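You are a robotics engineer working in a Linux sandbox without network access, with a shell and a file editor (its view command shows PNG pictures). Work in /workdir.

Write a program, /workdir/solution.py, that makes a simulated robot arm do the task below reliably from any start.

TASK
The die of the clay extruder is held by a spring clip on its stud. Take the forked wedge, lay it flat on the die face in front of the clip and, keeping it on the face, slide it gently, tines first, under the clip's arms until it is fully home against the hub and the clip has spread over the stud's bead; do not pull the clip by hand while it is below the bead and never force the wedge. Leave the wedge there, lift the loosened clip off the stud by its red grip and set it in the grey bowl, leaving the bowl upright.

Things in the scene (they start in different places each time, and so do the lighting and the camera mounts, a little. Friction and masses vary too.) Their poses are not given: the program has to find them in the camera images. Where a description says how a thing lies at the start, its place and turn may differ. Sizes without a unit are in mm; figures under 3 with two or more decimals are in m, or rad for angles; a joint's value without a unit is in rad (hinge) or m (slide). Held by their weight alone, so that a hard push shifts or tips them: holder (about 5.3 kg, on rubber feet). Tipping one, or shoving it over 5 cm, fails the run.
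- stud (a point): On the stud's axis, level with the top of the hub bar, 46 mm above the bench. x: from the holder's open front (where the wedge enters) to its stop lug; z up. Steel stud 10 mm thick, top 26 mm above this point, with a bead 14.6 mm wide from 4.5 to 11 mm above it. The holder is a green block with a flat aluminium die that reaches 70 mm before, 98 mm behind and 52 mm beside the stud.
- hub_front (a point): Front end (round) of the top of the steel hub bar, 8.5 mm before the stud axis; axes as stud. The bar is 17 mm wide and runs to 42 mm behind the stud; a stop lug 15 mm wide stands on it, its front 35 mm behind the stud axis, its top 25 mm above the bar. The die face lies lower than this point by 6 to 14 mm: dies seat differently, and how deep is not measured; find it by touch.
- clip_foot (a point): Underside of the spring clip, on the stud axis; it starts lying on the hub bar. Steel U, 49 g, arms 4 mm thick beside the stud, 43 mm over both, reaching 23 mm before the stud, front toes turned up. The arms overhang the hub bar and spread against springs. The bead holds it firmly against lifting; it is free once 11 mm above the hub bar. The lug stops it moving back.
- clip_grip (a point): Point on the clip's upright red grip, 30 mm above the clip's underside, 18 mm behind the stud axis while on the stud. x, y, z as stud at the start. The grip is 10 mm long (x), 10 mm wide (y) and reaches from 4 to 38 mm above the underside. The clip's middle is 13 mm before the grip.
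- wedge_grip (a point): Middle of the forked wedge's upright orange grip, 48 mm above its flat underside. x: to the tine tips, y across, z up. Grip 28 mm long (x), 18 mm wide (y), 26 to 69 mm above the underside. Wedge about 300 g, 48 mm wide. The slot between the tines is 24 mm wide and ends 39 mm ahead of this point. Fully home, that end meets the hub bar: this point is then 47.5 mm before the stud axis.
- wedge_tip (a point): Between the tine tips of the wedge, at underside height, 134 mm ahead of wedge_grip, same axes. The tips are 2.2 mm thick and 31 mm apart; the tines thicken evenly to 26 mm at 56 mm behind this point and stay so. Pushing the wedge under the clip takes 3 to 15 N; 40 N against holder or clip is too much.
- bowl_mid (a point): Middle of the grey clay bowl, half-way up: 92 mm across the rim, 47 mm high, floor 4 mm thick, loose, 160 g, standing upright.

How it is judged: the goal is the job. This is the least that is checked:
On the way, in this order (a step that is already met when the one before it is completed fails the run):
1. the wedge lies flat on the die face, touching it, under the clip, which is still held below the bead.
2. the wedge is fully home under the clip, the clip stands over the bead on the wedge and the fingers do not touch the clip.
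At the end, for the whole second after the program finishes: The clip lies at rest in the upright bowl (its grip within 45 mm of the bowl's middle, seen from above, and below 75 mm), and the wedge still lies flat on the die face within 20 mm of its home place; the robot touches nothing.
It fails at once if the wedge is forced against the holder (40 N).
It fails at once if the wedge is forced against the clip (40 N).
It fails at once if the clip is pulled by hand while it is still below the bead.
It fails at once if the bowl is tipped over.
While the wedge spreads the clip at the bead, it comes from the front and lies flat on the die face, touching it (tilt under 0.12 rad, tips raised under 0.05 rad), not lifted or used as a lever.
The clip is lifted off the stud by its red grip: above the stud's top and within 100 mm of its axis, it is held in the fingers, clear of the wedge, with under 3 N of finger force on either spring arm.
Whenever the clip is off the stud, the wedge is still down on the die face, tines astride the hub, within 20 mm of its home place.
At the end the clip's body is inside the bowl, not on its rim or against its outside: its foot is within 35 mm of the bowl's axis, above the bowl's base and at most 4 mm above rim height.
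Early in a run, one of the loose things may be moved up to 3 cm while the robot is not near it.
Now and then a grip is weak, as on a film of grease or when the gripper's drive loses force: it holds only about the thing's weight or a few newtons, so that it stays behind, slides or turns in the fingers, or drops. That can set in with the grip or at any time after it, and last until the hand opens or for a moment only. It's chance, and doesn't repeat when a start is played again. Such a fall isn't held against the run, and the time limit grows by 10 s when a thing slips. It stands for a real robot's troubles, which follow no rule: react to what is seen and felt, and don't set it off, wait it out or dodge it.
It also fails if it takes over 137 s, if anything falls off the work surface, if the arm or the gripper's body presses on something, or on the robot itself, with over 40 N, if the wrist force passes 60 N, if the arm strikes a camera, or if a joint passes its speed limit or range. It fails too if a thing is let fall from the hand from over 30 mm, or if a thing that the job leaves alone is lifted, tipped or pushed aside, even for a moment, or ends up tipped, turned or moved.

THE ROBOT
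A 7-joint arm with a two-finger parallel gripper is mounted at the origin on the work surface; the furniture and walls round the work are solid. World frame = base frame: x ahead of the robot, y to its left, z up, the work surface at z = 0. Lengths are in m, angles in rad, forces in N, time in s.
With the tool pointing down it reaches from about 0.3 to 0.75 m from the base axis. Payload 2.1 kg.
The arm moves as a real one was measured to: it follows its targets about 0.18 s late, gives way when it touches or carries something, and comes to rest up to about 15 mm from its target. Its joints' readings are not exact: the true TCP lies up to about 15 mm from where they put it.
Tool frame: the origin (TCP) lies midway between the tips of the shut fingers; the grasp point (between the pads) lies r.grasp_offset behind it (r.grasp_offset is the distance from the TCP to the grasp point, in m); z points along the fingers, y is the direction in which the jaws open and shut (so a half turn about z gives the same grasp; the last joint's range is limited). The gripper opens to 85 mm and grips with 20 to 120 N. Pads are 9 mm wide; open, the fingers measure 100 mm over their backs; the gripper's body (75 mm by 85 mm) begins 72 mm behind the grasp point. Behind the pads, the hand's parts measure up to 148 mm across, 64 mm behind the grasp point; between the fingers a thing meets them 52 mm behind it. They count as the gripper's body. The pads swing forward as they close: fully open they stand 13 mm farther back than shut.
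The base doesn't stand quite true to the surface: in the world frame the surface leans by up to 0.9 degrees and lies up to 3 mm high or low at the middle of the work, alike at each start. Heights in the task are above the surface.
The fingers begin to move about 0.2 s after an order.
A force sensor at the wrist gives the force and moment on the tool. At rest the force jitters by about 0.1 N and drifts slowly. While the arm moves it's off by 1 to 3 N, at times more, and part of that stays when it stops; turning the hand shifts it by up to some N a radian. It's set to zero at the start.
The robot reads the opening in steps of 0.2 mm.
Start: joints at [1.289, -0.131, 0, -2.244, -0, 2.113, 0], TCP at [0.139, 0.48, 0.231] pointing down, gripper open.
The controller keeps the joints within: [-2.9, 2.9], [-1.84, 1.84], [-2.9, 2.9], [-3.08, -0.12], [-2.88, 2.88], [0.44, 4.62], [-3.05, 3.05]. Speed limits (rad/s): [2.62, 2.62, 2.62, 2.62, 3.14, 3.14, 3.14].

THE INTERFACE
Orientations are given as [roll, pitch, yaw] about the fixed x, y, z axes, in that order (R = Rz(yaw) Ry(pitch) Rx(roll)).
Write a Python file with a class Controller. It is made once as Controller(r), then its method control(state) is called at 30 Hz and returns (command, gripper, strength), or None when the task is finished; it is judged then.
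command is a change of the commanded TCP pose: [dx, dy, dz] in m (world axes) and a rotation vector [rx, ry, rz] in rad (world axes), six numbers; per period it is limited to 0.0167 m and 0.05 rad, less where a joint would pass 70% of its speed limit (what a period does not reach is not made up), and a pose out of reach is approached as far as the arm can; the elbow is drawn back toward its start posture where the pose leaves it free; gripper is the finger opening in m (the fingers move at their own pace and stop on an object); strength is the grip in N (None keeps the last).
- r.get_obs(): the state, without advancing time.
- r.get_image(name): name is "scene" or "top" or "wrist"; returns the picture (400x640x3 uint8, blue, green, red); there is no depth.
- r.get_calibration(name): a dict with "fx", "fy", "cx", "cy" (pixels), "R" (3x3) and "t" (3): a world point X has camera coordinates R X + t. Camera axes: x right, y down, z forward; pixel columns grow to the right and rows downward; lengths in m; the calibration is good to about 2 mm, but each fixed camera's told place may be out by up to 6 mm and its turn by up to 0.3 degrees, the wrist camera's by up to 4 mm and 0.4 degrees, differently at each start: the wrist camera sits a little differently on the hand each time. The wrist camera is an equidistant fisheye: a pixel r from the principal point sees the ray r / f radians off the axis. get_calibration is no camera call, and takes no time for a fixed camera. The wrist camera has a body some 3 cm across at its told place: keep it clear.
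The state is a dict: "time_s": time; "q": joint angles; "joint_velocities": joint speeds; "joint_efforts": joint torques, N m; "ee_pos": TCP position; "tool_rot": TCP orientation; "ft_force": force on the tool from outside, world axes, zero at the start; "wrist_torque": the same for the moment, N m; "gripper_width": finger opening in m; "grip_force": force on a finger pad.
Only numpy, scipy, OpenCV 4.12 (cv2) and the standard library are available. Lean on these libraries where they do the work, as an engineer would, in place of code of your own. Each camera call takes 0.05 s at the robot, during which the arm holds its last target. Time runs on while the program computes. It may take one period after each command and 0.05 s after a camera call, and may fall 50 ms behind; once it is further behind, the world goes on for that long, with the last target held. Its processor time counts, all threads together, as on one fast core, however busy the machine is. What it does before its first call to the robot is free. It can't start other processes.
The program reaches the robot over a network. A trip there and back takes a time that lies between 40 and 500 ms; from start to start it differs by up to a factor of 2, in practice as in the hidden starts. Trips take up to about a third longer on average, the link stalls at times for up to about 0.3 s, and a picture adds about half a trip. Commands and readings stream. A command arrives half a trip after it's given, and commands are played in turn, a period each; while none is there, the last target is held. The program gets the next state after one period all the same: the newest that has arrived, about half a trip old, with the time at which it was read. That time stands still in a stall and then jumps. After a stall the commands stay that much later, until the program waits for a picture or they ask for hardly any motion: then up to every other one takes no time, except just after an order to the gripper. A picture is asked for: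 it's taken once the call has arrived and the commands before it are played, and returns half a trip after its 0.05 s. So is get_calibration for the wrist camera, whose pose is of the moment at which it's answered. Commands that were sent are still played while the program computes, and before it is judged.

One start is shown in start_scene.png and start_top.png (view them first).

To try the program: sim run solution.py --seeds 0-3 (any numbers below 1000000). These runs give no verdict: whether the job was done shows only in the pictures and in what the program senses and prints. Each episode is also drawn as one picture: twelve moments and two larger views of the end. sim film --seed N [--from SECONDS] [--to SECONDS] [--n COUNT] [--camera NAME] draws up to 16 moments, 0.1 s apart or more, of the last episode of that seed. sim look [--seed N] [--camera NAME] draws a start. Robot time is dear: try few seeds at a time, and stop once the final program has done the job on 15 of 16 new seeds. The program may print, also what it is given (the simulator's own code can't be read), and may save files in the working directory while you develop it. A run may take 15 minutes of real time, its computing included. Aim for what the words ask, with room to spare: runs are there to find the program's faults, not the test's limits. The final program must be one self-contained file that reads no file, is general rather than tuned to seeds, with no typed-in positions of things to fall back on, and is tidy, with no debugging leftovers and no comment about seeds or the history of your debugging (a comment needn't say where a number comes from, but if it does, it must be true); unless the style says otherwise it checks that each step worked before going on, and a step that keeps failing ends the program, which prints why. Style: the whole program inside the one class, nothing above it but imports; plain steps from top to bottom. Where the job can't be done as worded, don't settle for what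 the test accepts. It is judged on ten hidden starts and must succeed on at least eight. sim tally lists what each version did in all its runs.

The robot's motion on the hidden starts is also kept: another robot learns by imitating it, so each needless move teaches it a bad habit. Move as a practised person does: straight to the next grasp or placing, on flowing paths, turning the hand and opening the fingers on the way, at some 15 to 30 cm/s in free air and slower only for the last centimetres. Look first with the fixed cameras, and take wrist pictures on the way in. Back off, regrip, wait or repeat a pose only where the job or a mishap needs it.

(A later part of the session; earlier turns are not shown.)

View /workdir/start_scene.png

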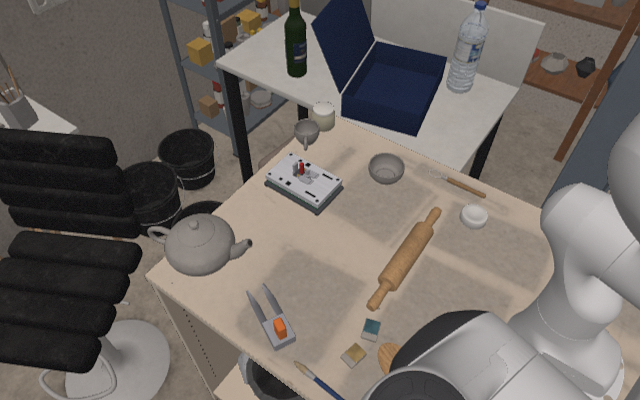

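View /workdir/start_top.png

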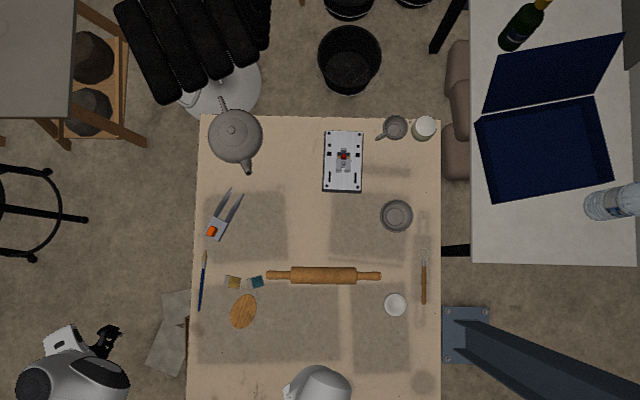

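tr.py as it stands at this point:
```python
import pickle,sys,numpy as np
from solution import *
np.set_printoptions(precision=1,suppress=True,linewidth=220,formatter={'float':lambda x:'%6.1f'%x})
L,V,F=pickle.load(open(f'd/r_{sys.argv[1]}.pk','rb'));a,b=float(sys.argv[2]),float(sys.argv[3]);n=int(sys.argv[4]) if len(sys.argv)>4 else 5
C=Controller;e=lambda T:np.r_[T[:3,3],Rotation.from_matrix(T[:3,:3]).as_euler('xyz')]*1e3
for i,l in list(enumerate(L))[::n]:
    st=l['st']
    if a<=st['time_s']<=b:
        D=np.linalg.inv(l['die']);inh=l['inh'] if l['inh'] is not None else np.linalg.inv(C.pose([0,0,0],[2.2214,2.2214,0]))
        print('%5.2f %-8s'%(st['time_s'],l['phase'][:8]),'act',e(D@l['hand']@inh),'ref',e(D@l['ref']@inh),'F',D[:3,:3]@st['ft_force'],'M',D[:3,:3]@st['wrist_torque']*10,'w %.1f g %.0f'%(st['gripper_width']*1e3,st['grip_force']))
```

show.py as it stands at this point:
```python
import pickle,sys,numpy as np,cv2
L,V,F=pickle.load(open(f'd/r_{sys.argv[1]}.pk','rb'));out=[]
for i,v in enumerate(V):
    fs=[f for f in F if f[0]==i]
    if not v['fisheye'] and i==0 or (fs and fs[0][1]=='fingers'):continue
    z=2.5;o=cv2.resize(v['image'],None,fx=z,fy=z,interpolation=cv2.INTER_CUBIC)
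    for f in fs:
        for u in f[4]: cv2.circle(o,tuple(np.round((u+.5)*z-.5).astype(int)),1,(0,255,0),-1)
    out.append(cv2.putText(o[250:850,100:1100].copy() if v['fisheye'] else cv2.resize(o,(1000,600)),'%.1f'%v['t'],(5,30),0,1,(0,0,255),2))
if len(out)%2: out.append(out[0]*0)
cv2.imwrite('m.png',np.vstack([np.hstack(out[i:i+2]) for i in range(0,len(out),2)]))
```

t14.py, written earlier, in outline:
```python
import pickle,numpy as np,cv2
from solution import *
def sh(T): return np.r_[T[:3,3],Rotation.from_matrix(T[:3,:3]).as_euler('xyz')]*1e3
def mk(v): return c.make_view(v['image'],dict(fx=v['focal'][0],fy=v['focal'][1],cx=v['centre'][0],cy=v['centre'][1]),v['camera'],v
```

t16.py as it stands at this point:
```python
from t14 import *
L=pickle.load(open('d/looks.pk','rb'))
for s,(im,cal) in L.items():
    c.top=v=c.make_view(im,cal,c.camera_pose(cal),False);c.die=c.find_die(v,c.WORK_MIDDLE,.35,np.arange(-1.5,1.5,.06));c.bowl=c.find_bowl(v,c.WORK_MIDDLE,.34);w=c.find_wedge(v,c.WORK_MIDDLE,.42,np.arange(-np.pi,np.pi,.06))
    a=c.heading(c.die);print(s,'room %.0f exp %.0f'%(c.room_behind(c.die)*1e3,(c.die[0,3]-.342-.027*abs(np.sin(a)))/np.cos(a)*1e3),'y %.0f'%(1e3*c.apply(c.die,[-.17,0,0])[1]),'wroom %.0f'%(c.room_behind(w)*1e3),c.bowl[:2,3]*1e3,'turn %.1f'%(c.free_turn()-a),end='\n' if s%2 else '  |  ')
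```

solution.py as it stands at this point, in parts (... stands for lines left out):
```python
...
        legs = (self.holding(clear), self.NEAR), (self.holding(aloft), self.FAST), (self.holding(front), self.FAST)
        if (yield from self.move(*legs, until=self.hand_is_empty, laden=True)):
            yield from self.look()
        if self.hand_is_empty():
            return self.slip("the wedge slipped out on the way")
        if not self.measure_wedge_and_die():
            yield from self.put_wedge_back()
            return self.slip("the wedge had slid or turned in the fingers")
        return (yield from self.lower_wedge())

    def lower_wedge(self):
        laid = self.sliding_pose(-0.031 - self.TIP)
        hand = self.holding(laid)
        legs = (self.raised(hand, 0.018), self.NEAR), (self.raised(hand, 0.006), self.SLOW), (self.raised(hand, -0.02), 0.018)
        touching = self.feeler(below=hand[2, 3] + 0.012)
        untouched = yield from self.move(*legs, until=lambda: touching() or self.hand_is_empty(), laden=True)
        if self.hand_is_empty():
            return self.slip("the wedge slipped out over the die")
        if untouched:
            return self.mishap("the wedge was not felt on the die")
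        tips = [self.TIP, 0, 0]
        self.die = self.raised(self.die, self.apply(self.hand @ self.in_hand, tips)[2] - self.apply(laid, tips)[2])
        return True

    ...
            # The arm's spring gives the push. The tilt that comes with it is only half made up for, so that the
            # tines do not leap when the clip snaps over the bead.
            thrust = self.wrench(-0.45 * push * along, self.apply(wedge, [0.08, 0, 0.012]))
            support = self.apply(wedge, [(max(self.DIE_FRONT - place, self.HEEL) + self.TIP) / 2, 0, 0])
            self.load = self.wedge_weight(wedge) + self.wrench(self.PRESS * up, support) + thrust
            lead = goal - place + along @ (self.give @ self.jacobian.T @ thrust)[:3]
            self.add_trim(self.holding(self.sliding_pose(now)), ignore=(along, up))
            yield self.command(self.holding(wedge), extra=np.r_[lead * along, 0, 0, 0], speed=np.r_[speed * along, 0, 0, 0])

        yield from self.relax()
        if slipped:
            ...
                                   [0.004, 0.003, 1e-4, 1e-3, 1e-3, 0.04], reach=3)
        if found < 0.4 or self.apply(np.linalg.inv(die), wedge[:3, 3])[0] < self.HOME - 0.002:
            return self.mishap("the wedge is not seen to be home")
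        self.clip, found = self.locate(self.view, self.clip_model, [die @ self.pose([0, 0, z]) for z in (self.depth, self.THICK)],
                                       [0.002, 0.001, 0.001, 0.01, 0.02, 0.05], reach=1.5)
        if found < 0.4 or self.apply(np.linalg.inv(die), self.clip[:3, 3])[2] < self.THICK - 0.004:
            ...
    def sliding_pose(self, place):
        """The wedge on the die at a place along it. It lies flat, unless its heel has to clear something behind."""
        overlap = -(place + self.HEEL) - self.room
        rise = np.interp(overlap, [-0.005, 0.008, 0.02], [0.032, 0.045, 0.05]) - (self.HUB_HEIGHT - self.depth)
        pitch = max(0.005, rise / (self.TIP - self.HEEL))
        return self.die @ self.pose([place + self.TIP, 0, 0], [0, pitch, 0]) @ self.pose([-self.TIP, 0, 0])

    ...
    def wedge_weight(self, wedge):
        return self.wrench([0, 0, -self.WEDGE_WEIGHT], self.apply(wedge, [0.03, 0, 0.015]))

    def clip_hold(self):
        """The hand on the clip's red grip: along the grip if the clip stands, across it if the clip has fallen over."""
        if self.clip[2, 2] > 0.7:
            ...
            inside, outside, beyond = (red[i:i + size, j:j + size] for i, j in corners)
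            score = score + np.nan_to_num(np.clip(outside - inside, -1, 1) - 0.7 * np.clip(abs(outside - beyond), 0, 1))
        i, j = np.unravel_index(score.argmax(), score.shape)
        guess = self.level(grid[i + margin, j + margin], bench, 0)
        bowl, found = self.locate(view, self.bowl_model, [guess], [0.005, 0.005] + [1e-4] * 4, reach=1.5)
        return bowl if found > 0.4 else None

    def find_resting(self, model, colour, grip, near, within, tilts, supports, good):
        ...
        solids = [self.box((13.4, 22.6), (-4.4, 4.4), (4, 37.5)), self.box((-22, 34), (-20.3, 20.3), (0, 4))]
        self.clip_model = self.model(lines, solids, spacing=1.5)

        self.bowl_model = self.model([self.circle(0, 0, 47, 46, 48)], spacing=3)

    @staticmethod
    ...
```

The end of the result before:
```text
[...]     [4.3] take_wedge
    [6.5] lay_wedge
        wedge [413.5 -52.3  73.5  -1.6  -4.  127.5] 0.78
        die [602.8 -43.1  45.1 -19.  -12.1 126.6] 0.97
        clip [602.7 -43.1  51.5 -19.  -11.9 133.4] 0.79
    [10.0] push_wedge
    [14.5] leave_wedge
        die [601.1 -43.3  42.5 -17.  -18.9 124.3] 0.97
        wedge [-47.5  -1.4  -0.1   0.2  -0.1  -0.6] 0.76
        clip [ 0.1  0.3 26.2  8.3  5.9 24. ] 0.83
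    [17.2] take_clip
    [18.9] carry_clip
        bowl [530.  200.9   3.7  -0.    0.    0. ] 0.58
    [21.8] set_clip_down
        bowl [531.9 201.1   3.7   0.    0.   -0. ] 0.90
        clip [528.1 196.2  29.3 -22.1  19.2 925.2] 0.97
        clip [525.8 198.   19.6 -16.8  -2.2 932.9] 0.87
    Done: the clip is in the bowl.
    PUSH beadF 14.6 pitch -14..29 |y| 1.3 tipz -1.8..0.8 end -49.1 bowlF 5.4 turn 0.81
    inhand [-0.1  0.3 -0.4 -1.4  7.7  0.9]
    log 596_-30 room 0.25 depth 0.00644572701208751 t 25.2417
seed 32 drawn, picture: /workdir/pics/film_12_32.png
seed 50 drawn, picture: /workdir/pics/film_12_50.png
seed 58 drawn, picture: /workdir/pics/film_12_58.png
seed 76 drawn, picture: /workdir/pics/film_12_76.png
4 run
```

```bash
cd /workdir; python3 tr.py 479_-79 9.5 14.5 4 | cut -c1-175;python3 tr.py 490_1 10 14 4 | cut -c1-175; python3 show.py 479_-79; sim film --seed 32 --from 10 --to 13.5 --n 4 --camera wrist; sim film --seed 50 --from 6.3 --to 8.1 --n 9 --camera scene
```

View /workdir/m.png

```text
 9.59 lay_wedg act [-196.0   11.1   39.1   26.0   15.9   -0.9] ref [-169.7    1.8   30.9    4.6   82.1   -0.0] F [  -0.2   -0.1   -2.2] M [  -0.5    0.2    0.0] w 25.0 g 80
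 9.72 lay_wedg act [-195.9   11.1   38.9   25.9   15.8   -0.9] ref [-164.9    0.1   25.0    0.6   94.6    0.0] F [  -0.4   -0.0   -2.3] M [  -0.2    0.5   -0.0] w 25.0 g 80
 9.87 lay_wedg act [-193.2    8.7   38.1   21.2   22.1   -2.5] ref [-164.3   -0.1   19.4    0.0   96.4    0.0] F [  -1.7    0.1   -2.0] M [  -0.3    1.2   -0.0] w 25.0 g 80
 9.97 lay_wedg act [-186.0    5.2   37.1   11.3   38.0   -3.6] ref [-164.3   -0.0   16.0   -0.0   96.4   -0.0] F [  -0.7   -0.0   -2.4] M [  -0.4    0.5    0.1] w 25.0 g 80
10.14 lay_wedg act [-170.9    1.1   33.8   -0.4   72.4   -6.0] ref [-164.4   -0.0   13.5   -0.0   96.4   -0.0] F [   0.7    0.1   -2.2] M [  -0.2   -1.9    0.0] w 25.0 g 80
10.28 lay_wedg act [-164.7   -0.1   28.5   -4.0   90.0   -5.4] ref [-164.4    0.0   11.1   -0.0   96.4   -0.0] F [   0.7   -0.6   -2.0] M [  -0.1   -2.4   -0.0] w 25.0 g 80
10.38 lay_wedg act [-163.6    0.5   23.5   -4.4   92.7   -3.9] ref [-164.5    0.1    8.7   -0.0   96.4   -0.0] F [  -0.1    0.1   -2.7] M [   0.2   -1.6   -0.0] w 25.0 g 80
10.53 lay_wedg act [-163.1    1.1   18.5   -4.0   91.5   -3.0] ref [-164.5    0.1    6.3   -0.0   96.4   -0.0] F [   0.3   -0.1   -2.8] M [   0.1   -1.5   -0.0] w 25.0 g 80
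10.66 lay_wedg act [-163.1    1.1   15.5   -3.3   92.1   -3.1] ref [-164.5    0.1    3.9   -0.0   96.4   -0.0] F [  -0.0   -0.2   -2.3] M [   0.1   -1.4   -0.1] w 25.0 g 80
10.81 push_wed act [-162.6    1.2   12.2   -2.2   91.6   -3.4] ref [-161.9   -0.0   12.9   -0.0   96.4   -0.0] F [  -0.6   -0.5    0.5] M [   0.3   -2.3   -0.1] w 25.0 g 80
10.94 push_wed act [-160.4    1.5   11.6   -0.6   86.1   -3.4] ref [-160.0   -0.0   12.9   -0.0   96.4   -0.0] F [  -0.5   -0.4    0.6] M [   0.4   -2.4    0.0] w 25.0 g 80
11.05 push_wed act [-159.1    1.6   11.2    0.4   82.8   -3.4] ref [-157.1   -0.0   12.9   -0.0   96.4   -0.0] F [  -0.3    0.1    2.3] M [   0.1   -0.4    0.0] w 25.0 g 80
11.19 push_wed act [-158.3    1.8   11.1    1.2   80.8   -3.5] ref [-154.1    0.0   12.9   -0.0   96.4   -0.0] F [  -0.7   -0.2    4.8] M [   0.1    2.2   -0.0] w 25.0 g 81
11.33 push_wed act [-157.6    1.9   11.0    1.8   79.2   -3.6] ref [-151.2   -0.0   12.9   -0.0   96.4   -0.0] F [  -0.3   -0.4    7.0] M [  -0.1    3.0    0.0] w 25.0 g 81
11.46 push_wed act [-157.5    1.7   11.0    0.4   80.4   -3.8] ref [-148.3   -0.0   12.9   -0.0   96.4   -0.0] F [  -0.9    0.3    2.8] M [   1.3    0.6    0.1] w 25.0 g 80
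11.59 push_wed act [-155.8    1.2   10.9   -1.2   83.1   -3.7] ref [-146.4   -0.0   12.9   -0.0   96.4   -0.0] F [  -0.5    0.0    1.6] M [   0.8   -2.5    0.2] w 25.0 g 80
11.72 push_wed act [-153.1    0.6   11.0   -1.9   84.4   -3.5] ref [-143.7   -0.0   12.9   -0.0   96.4   -0.0] F [  -0.5    0.3    1.4] M [   0.8   -3.0    0.1] w 25.0 g 80
11.88 push_wed act [-149.8    0.0   11.1   -2.6   85.5   -3.2] ref [-140.3    0.0   12.9   -0.0   96.4   -0.0] F [  -0.7   -0.1    1.6] M [   0.6   -2.7   -0.0] w 25.0 g 80
12.00 push_wed act [-146.9   -0.4   11.2   -3.1   86.7   -2.8] ref [-137.6   -0.0   12.6   -0.0   94.1   -0.0] F [  -1.1   -0.0    1.4] M [   0.7   -2.9    0.2] w 25.0 g 80
12.10 push_wed act [-144.8   -0.6   11.3   -3.5   88.0   -2.4] ref [-135.5    0.0   11.8   -0.0   88.2    0.0] F [  -1.0   -0.2    1.9] M [   0.7   -2.9    0.1] w 25.0 g 80
12.27 push_wed act [-141.2   -1.0   11.5   -3.8   90.2   -1.8] ref [-132.0    0.0   10.5   -0.0   78.4   -0.0] F [  -0.7   -0.3    1.9] M [   0.5   -3.0    0.2] w 25.0 g 80
12.39 push_wed act [-138.4   -1.3   11.7   -3.7   91.8   -1.5] ref [-129.2    0.0    9.5   -0.0   70.8    0.0] F [  -0.7   -0.0    2.2] M [   0.4   -2.9    0.1] w 25.0 g 80
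12.53 push_wed act [-135.7   -1.4   11.8   -3.6   94.1   -1.1] ref [-126.7   -0.0    8.5   -0.0   63.4   -0.0] F [  -1.6   -0.4    2.7] M [   0.6   -0.9    0.2] w 25.0 g 80
12.67 push_wed act [-133.5   -1.5   11.8   -3.1   95.1   -0.8] ref [-124.5    0.0    6.6   -0.0   49.0   -0.0] F [  -2.0   -0.2    3.2] M [   0.6    0.3    0.0] w 25.0 g 80
12.78 push_wed act [-132.5   -1.5   11.7   -2.5   95.5   -0.6] ref [-123.6    0.0    5.7   -0.0   42.5   -0.0] F [  -2.2   -0.2    3.7] M [   0.4    0.8   -0.1] w 25.0 g 80
12.93 push_wed act [-131.8   -1.5   11.7   -1.3   95.8   -0.6] ref [-122.9    0.0    5.1   -0.0   37.7   -0.0] F [  -2.6   -0.3    4.0] M [   0.1    1.4   -0.1] w 25.0 g 80
13.07 push_wed act [-130.9   -1.4   11.5   -0.2   94.8   -0.6] ref [-122.0   -0.0    4.3   -0.0   32.1    0.0] F [  -3.1   -0.5    4.3] M [   0.1    3.1   -0.2] w 25.0 g 80
13.18 push_wed act [-129.8   -1.3   11.1    0.4   91.9   -0.5] ref [-120.9    0.0    3.3   -0.0   24.6   -0.0] F [  -4.3   -0.3    4.5] M [   0.6    6.8   -0.0] w 25.0 g 80
13.32 push_wed act [-127.8   -1.4   10.4    1.1   86.9   -0.2] ref [-119.0   -0.0    1.6   -0.0   11.9   -0.0] F [  -5.9   -0.2    4.9] M [   0.9   10.5    0.1] w 25.0 g 81
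13.47 push_wed act [-126.1   -1.3    9.8    1.8   82.7   -0.2] ref [-117.3    0.0    0.7   -0.0    5.0   -0.0] F [  -6.6   -0.4    5.0] M [   0.6   12.5   -0.0] w 25.0 g 81
13.59 push_wed act [-124.8   -1.2    9.3    2.4   79.3   -0.5] ref [-116.0    0.0    0.7   -0.0    5.0   -0.0] F [  -7.6   -0.4    5.3] M [   0.3   13.8   -0.1] w 25.0 g 81
13.73 push_wed act [-122.6   -1.1    8.5    2.7   73.3   -0.6] ref [-113.8   -0.0    0.7   -0.0    5.0   -0.0] F [  -7.8   -0.4    5.5] M [   0.5   16.2   -0.0] w 25.0 g 81
13.85 push_wed act [-120.8   -1.0    7.4    3.0   65.6   -0.7] ref [-112.0   -0.0    0.7   -0.0    5.0   -0.0] F [  -9.1   -0.6    6.2] M [   0.4   18.9   -0.1] w 25.0 g 81
13.98 push_wed act [-119.1   -0.8    5.5    3.4   53.2   -0.9] ref [-110.3   -0.0    0.7   -0.0    5.0   -0.0] F [ -10.7   -0.6    7.5] M [   0.4   21.1   -0.2] w 25.0 g 81
14.14 push_wed act [-117.6   -0.7    4.1    3.7   42.7   -1.2] ref [-102.4   -0.0    0.7   -0.0    5.0   -0.0] F [ -11.5   -0.8    7.4] M [   0.3   23.5   -0.2] w 25.0 g 81
14.27 push_wed act [-113.7   -0.4    4.2    3.5   30.7   -0.7] ref [ -98.5    0.0    0.7   -0.0    5.0   -0.0] F [  -0.2   -0.6   -1.6] M [  -0.5    1.7   -0.2] w 25.0 g 80
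14.39 push_wed act [-107.0    0.7    1.5    2.1   13.7    1.6] ref [ -91.8   -0.0    0.7   -0.0    5.0   -0.0] F [  -1.7   -0.2   -0.1] M [   0.0    2.6   -0.3] w 25.0 g 80
10.03 lay_wedg act [-189.5    1.8   40.5   13.0   13.5    0.1] ref [-173.0    0.5   34.9    4.6   74.9    0.2] F [   0.2    0.0   -2.9] M [  -0.5    0.5    0.0] w 25.4 g 80
10.17 lay_wedg act [-189.6    1.9   40.2   12.8   14.6    0.4] ref [-166.0   -0.0   29.8    1.1  101.0    0.1] F [  -0.5    0.1   -2.7] M [  -0.9    1.1    0.1] w 25.4 g 80
10.30 lay_wedg act [-186.2    2.9   39.0   12.7   26.4   -2.0] ref [-164.1   -0.1   23.6    0.0  108.6    0.0] F [  -1.3   -0.3   -3.0] M [  -0.6    1.1   -0.1] w 25.4 g 80
10.43 lay_wedg act [-178.1    3.4   37.0    6.4   56.4   -0.7] ref [-164.1   -0.1   19.1   -0.0  108.9    0.0] F [  -0.8    0.4   -2.5] M [  -0.4   -0.4    0.1] w 25.4 g 80
10.53 lay_wedg act [-170.2    3.6   34.3    2.8   82.3   -0.7] ref [-164.2   -0.0   16.4   -0.0  108.9    0.0] F [   0.3    0.8   -2.5] M [  -0.1   -1.4    0.0] w 25.4 g 80
10.65 lay_wedg act [-164.2    2.2   28.9    1.1  101.2   -4.2] ref [-164.2    0.0   14.0   -0.0  108.9    0.0] F [   1.6    0.1   -2.8] M [  -0.7   -2.7   -0.0] w 25.4 g 80
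10.82 lay_wedg act [-163.9    2.0   21.6    2.1  106.7   -6.6] ref [-164.3    0.0   11.6   -0.0  108.9    0.0] F [  -0.2    0.5   -3.3] M [  -0.1   -1.8    0.0] w 25.4 g 80
10.97 lay_wedg act [-163.9    1.9   17.8    2.0  105.8   -5.9] ref [-164.3    0.1    9.2   -0.0  108.9    0.0] F [   0.3    0.1   -2.9] M [  -0.5   -1.8   -0.1] w 25.4 g 80
11.10 lay_wedg act [-163.9    1.5   15.0    0.7  106.0   -4.1] ref [-164.4    0.1    6.8   -0.0  108.9    0.0] F [   0.1    0.3   -2.9] M [  -0.4   -1.8   -0.0] w 25.4 g 80
11.22 push_wed act [-162.5    1.4   13.8    0.1  102.4   -3.2] ref [-162.1    0.0   14.6    0.0  108.9    0.0] F [  -0.4    0.1   -0.4] M [   0.2   -2.7    0.0] w 25.4 g 81
11.36 push_wed act [-160.7    1.0   13.1   -0.2   97.9   -3.1] ref [-159.7   -0.0   14.6    0.0  108.9    0.0] F [  -0.4    0.1    0.2] M [   0.4   -2.9    0.2] w 25.4 g 81
11.50 push_wed act [-159.0    0.9   12.3    0.2   93.4   -3.3] ref [-156.8   -0.0   14.6    0.0  108.9    0.0] F [  -0.7    0.0    1.3] M [   0.4   -3.2    0.1] w 25.4 g 81
11.62 push_wed act [-158.0    0.9   11.6    0.6   90.6   -3.3] ref [-153.9    0.0   14.6    0.0  108.9    0.0] F [  -0.1   -0.2    2.4] M [   0.8   -6.6   -0.1] w 25.4 g 81
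11.76 push_wed act [-157.8    1.0   12.0    1.8   92.4   -4.0] ref [-150.9    0.0   14.6    0.0  108.9    0.0] F [  -1.2   -0.4    2.0] M [   0.6   -3.2    0.1] w 25.4 g 81
11.90 push_wed act [-156.3    0.9   12.6    2.0   97.1   -4.2] ref [-148.0    0.0   14.5   -0.0  108.4    0.0] F [  -0.8   -0.1    1.4] M [   0.5   -3.1   -0.1] w 25.4 g 81
12.03 push_wed act [-153.8    0.8   12.9    2.3   99.9   -4.2] ref [-145.2   -0.0   13.4    0.0  100.4    0.0] F [  -1.2    0.2    1.1] M [   0.4   -3.3    0.1] w 25.4 g 81
12.17 push_wed act [-151.1    0.7   13.1    2.5  102.0   -4.2] ref [-142.4   -0.0   12.4    0.0   92.5    0.0] F [  -0.9   -0.2    1.4] M [   0.5   -3.3    0.0] w 25.4 g 81
12.28 push_wed act [-148.6    0.7   13.3    2.6  103.8   -3.9] ref [-139.5   -0.0   11.3    0.0   84.6    0.0] F [  -0.8   -0.1    1.5] M [   0.5   -3.4   -0.0] w 25.4 g 81
12.39 push_wed act [-146.2    0.6   13.4    2.4  104.8   -3.3] ref [-137.0    0.0   10.4    0.0   77.5    0.0] F [  -0.8    0.0    1.6] M [   0.5   -3.7    0.1] w 25.4 g 81
12.56 push_wed act [-143.3    0.2   13.3    1.3  104.6   -1.1] ref [-134.3   -0.0    8.1    0.0   60.3    0.0] F [  -1.0   -0.2    2.2] M [   0.8   -3.6    0.1] w 25.4 g 81
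12.70 push_wed act [-141.8   -0.3   13.2   -0.1  104.2    1.4] ref [-132.9   -0.0    6.8    0.0   50.6    0.0] F [  -0.7    0.3    2.3] M [   0.9   -3.6    0.1] w 25.4 g 81
12.83 push_wed act [-140.3   -0.7   13.0   -1.4  102.6    3.8] ref [-131.4   -0.0    5.5    0.0   40.9    0.0] F [  -1.1    0.2    2.5] M [   0.7   -3.4    0.2] w 25.4 g 81
12.93 push_wed act [-138.5   -1.0   12.5   -2.0   98.4    5.3] ref [-129.7   -0.0    3.9    0.0   29.3   -0.0] F [  -1.1    0.1    1.6] M [   0.6   -3.2    0.1] w 25.4 g 81
13.08 push_wed act [-133.7   -1.0   10.8   -3.1   85.5    7.1] ref [-124.9   -0.0    0.7    0.0    5.0    0.0] F [  -0.7    0.0    1.8] M [   0.4   -3.6    0.0] w 25.4 g 81
13.22 push_wed act [-130.0   -0.9    9.5   -3.5   75.7    8.0] ref [-121.2   -0.0    0.7    0.0    5.0    0.0] F [  -1.6    0.1    2.3] M [   0.7   -2.3    0.1] w 25.4 g 81
13.37 push_wed act [-127.0   -0.8    8.4   -4.2   67.3    8.7] ref [-115.7   -0.0    0.7    0.0    5.0    0.0] F [  -2.7   -0.0    1.7] M [   0.5    0.6   -0.0] w 25.4 g 81
13.50 push_wed act [-123.0   -0.6    6.3   -5.3   52.0    8.9] ref [-110.7   -0.0    0.7    0.0    5.0    0.0] F [  -3.7    0.1    3.5] M [   0.9    3.9    0.1] w 25.4 g 81
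13.62 push_wed act [-121.1   -0.4    4.2   -5.8   37.5    9.3] ref [-105.9   -0.0    0.7    0.0    5.0    0.0] F [  -5.1   -0.2    4.7] M [   0.7    5.8   -0.2] w 25.4 g 81
13.76 push_wed act [-119.9   -0.3    3.5   -5.7   30.7    9.6] ref [-104.7   -0.0    0.7    0.0    5.0    0.0] F [  -5.4   -0.3    3.7] M [   1.1    8.3   -0.1] w 25.4 g 81
13.90 push_wed act [-118.0   -0.5    2.9   -4.9   25.9   10.0] ref [-102.8   -0.0    0.7    0.0    5.0    0.0] F [  -5.9   -0.2    3.4] M [   1.7    9.9    0.2] w 25.4 g 81
picture: /workdir/pics/part_1_32.png
picture: /workdir/pics/part_2_50.png
```

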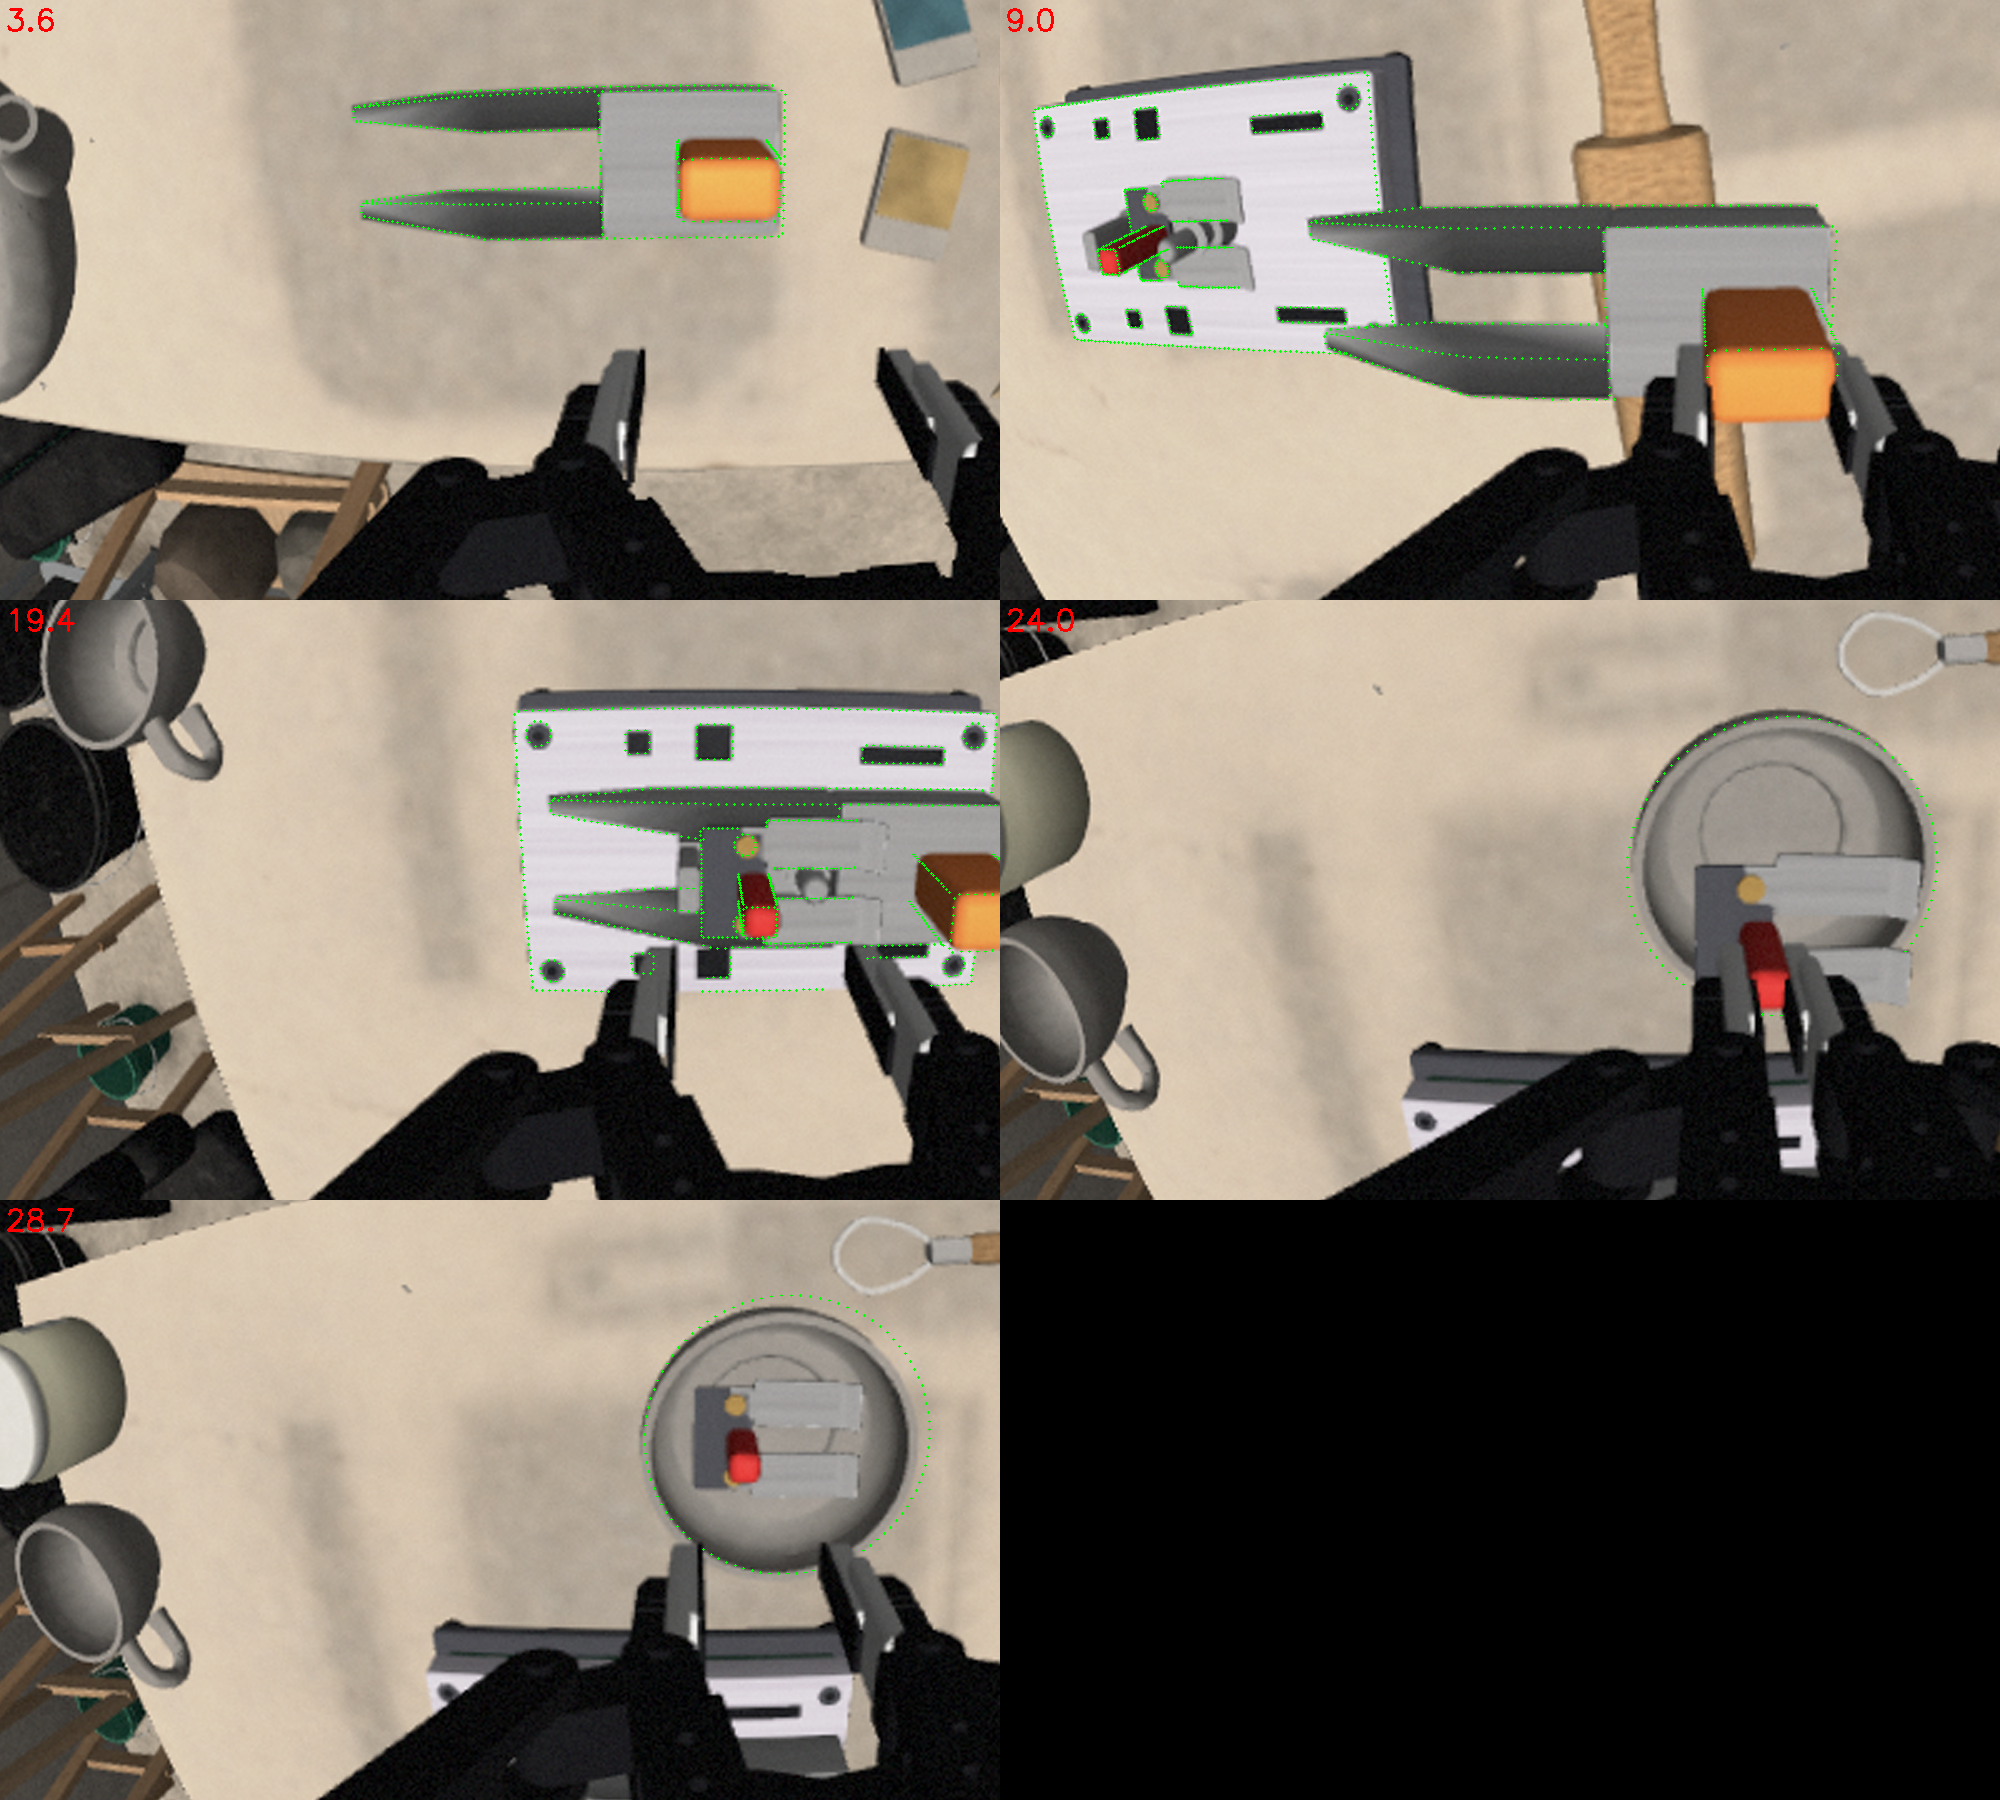

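View /workdir/pics/part_2_50.png

```bash
cd /workdir; python3 - <<'E'
s=open('solution.py').read()
a=s.index("    def lower_wedge(");b=s.index("        if self.hand_is_empty():\n            return self.slip(\"the wedge slipped out over")
s=s[:a]+'''    def lower_wedge(self):
        """Set the tines down in front of the clip's toes and lean on them, going on down until the die is felt."""
        start = -0.031 - self.TIP
        laid = self.sliding_pose(start)
        hand = self.holding(laid)
        touching = self.feeler(below=hand[2, 3] + 0.012)
        ended = lambda: touching() or self.hand_is_empty()
        yield from self.move((self.raised(hand, 0.018), self.NEAR), (self.raised(hand, 0.006), self.SLOW), (hand, 0.03), laden=True)
        self.load = self.leaning(start)
        yield from self.wait(0.9, until=ended)
        untouched = yield from self.move((self.raised(hand, -0.015), 0.015), until=ended)
'''+s[b:]
s=s.replace('''            support = self.apply(wedge, [(max(self.DIE_FRONT - place, self.HEEL) + self.TIP) / 2, 0, 0])
            self.load = self.wedge_weight(wedge) + self.wrench(self.PRESS * up, support) + thrust
''','''            self.load = self.leaning(place) + thrust
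''').replace('''            yield self.command(self.holding(wedge), extra=np.r_[lead * along, 0, 0, 0], speed=np.r_[speed * along, 0, 0, 0])
''','''            hand = self.holding(wedge)
            slope = self.difference(self.holding(self.sliding_pose(place + 0.004)), hand) / 0.004
            yield self.command(hand, extra=np.r_[lead * along, 0, 0, 0], speed=speed * slope)
''')
s=s.replace("pitch = max(0.005, rise / (self.TIP - self.HEEL))","pitch = max(0.005, rise / (self.TIP - self.HEEL - max(0, overlap - 0.02)))")
s=s.replace("[-0.005, 0.008, 0.02], [0.032, 0.045, 0.05])","[-0.005, 0.008, 0.02], [0.032, 0.046, 0.051])")
s=s.replace('''    def clip_hold(self):''','''    def leaning(self, place):
        """The load on the hand while it presses the wedge on the die: under the tips only, if the heel is raised."""
        wedge = self.sliding_pose(place)
        raised = np.interp((wedge[:3, 2] @ self.die[:3, 0]), [0.01, 0.03], [0, 1])
        rear = max(self.DIE_FRONT - place, self.HEEL)
        support = self.apply(wedge, [self.TIP - (1 - raised) * (self.TIP - rear) / 2, 0, 0])
        return self.wedge_weight(wedge) + self.wrench(self.PRESS * self.die[:3, 2], support)

    def clip_hold(self):''')
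s=s.replace("""        self.clip, found = self.locate(self.view, self.clip_model, [die @ self.pose([0, 0, z]) for z in (self.depth""","""        self.bench = die[2, 3] + self.depth - self.HUB_HEIGHT
        self.clip, found = self.locate(self.view, self.clip_model, [die @ self.pose([0, 0, z]) for z in (self.depth""")
s=s.replace("""        guess = self.level(grid[i + margin, j + margin], bench, 0)
        bowl, found = self.locate(view, self.bowl_model, [guess], [0.005, 0.005] + [1e-4] * 4, reach=1.5)
""","""        guess = self.level(grid[i + margin, j + margin], bench, 0)
        bowl, found = self.locate(view, self.bowl_model, [guess], [0.005, 0.005, 0.004, 1e-4, 1e-4, 1e-4])
""").replace("self.model([self.circle(0, 0, 47, 46, 48)], spacing=3)","self.model([self.circle(0, 0, 46, 46, 48), self.circle(0, 0, 46, 42.5, 48)], spacing=3)")
open('solution.py','w').write(s)
E
cat > t18.py <<'E'
from t14 import *
import sys,glob
for f in sorted(glob.glob('d/r_*.pk'))[:8]:
  L,V,F=pickle.load(open(f,'rb'));B=[x for x in F if x[1]=='bowl' and x[0]>0];die=[x for x in F if x[1]=='die'][-1][2]
  for b in B:
    v=V[b[0]];view=mk(v);bench=die[2,3]-.036
    if v['st']['gripper_width']<.01: view=c.hidden_by(view,c.clip_model,v['hand']@np.linalg.inv(c.hand_at(np.eye(4),c.CLIP_HOLD)))
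    o=c.locate
    def loc(*a,**k):
        r=o(*a,**k);print(f,sh(r[0])[:3],'%.1f %.2f'%(bench*1e3,r[1]));return r
    c.locate=loc;T=c.find_bowl(view,b[2][:3,3]+[.02,-.02,0],.055,bench);c.locate=o
    if T is not None: out.append(draw(v,view,[(c.bowl_model,T)],3,(150,160)))
out+=[out[0]*0]*3
cv2.imwrite('m.png',np.vstack([np.hstack(out[i:i+4]) for i in range(0,len(out)-3,4)]))
E
python3 t18.py; python3 t16.py | grep -c turn; export OMP_NUM_THREADS=1;python3 tunepush.py "[{},dict(rm=.14),dict(rm=.14,show=1)]"
```

View /workdir/m.png

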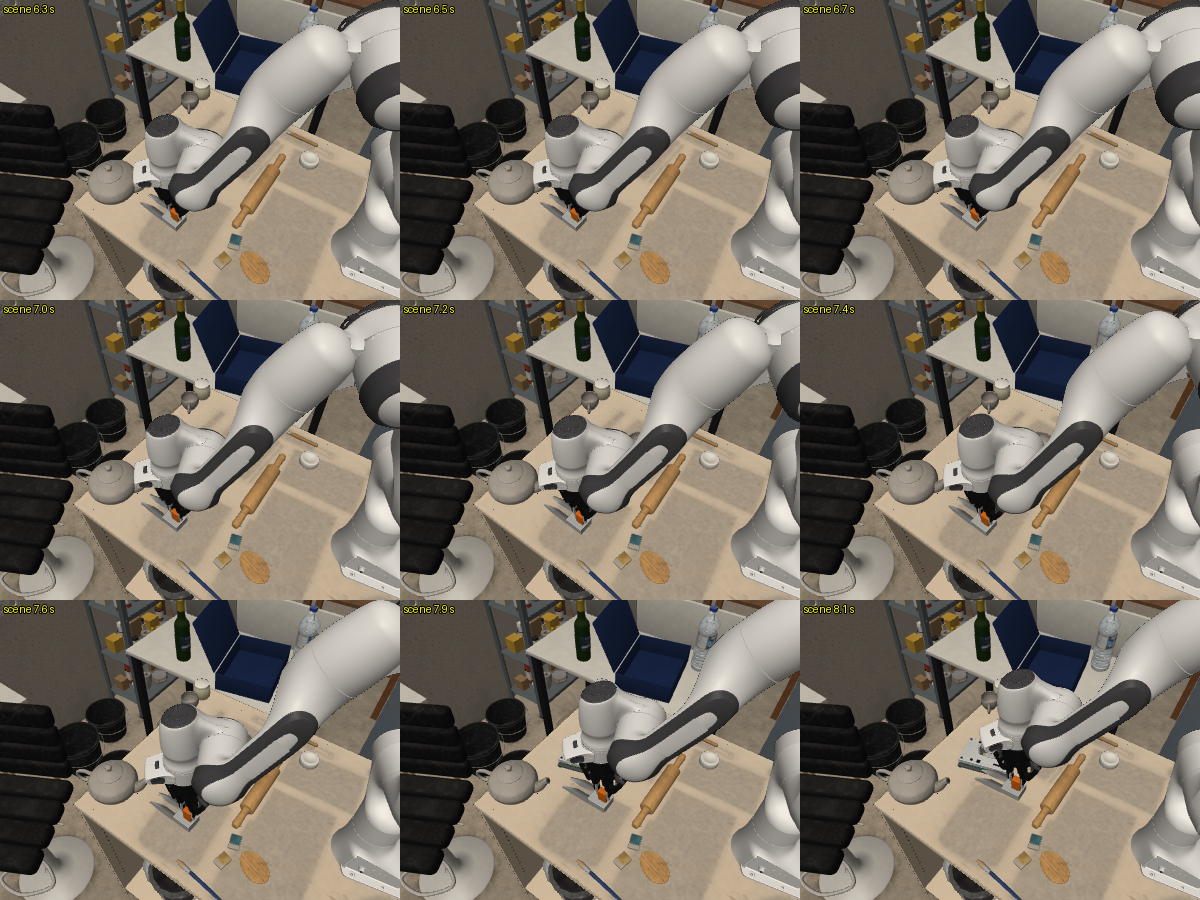

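```text
d/r_479_-79.pk [ 431.3 -239.1    1.8] 1.5 0.62
d/r_479_-79.pk [ 432.1 -240.5   -1.2] 1.5 0.61
d/r_490_1.pk [428.7 159.6  -1.1] -0.3 0.72
d/r_490_1.pk [432.4 156.2   3.4] -0.3 0.89
d/r_515_74.pk [ 447.3 -143.3    3.5] 4.5 0.99
d/r_532_23.pk [484.5 242.1  -5. ] -1.6 0.80
d/r_532_23.pk [489.6 240.8  -1.7] -1.6 0.71
d/r_559_10.pk [ 468.8 -129.     1.9] 3.5 0.80
d/r_559_10.pk [ 472.  -132.7    3.5] 3.5 0.85
d/r_596_-30.pk [530.  204.5   4.1] 6.5 0.79
d/r_596_-30.pk [531.7 201.3   4.3] 6.5 0.94
d/r_604_80.pk [469.6 248.3  -2.2] 1.9 0.95
40
time xend |y| pitchmin pitchmax pitch@bead tipz off(0.1s) N home Hend
multiprocessing.pool.RemoteTraceback: 
"""
Traceback (most recent call last):
  File "/workdir/tunepush.py", line 30, in trial
    go(c.move((front,.27)),3);a.ext=ext;c.bear_wedge();go(c.wait(1.5),3);R.clear()
                                        ^^^^^^^^^^^^
AttributeError: 'Controller' object has no attribute 'bear_wedge'. Did you mean: 'lay_wedge'?
"""

The above exception was the direct cause of the following exception:

Traceback (most recent call last):
  File "/workdir/tunepush.py", line 38, in <module>
    E=np.array(p.map(trial,[(P,s) for s in range(1 if P.get('show') else 8)]));print(P);print('  ',E.mean(0),'\n  ',E.min(0),'\n  ',E.max(0))
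               ~~~~~^^^^^^^^^^^^^^^^^^^^^^^^^^^^^^^^^^^^^^^^^^^^^^^^^^^^^^^^^
AttributeError: 'Controller' object has no attribute 'bear_wedge'
```

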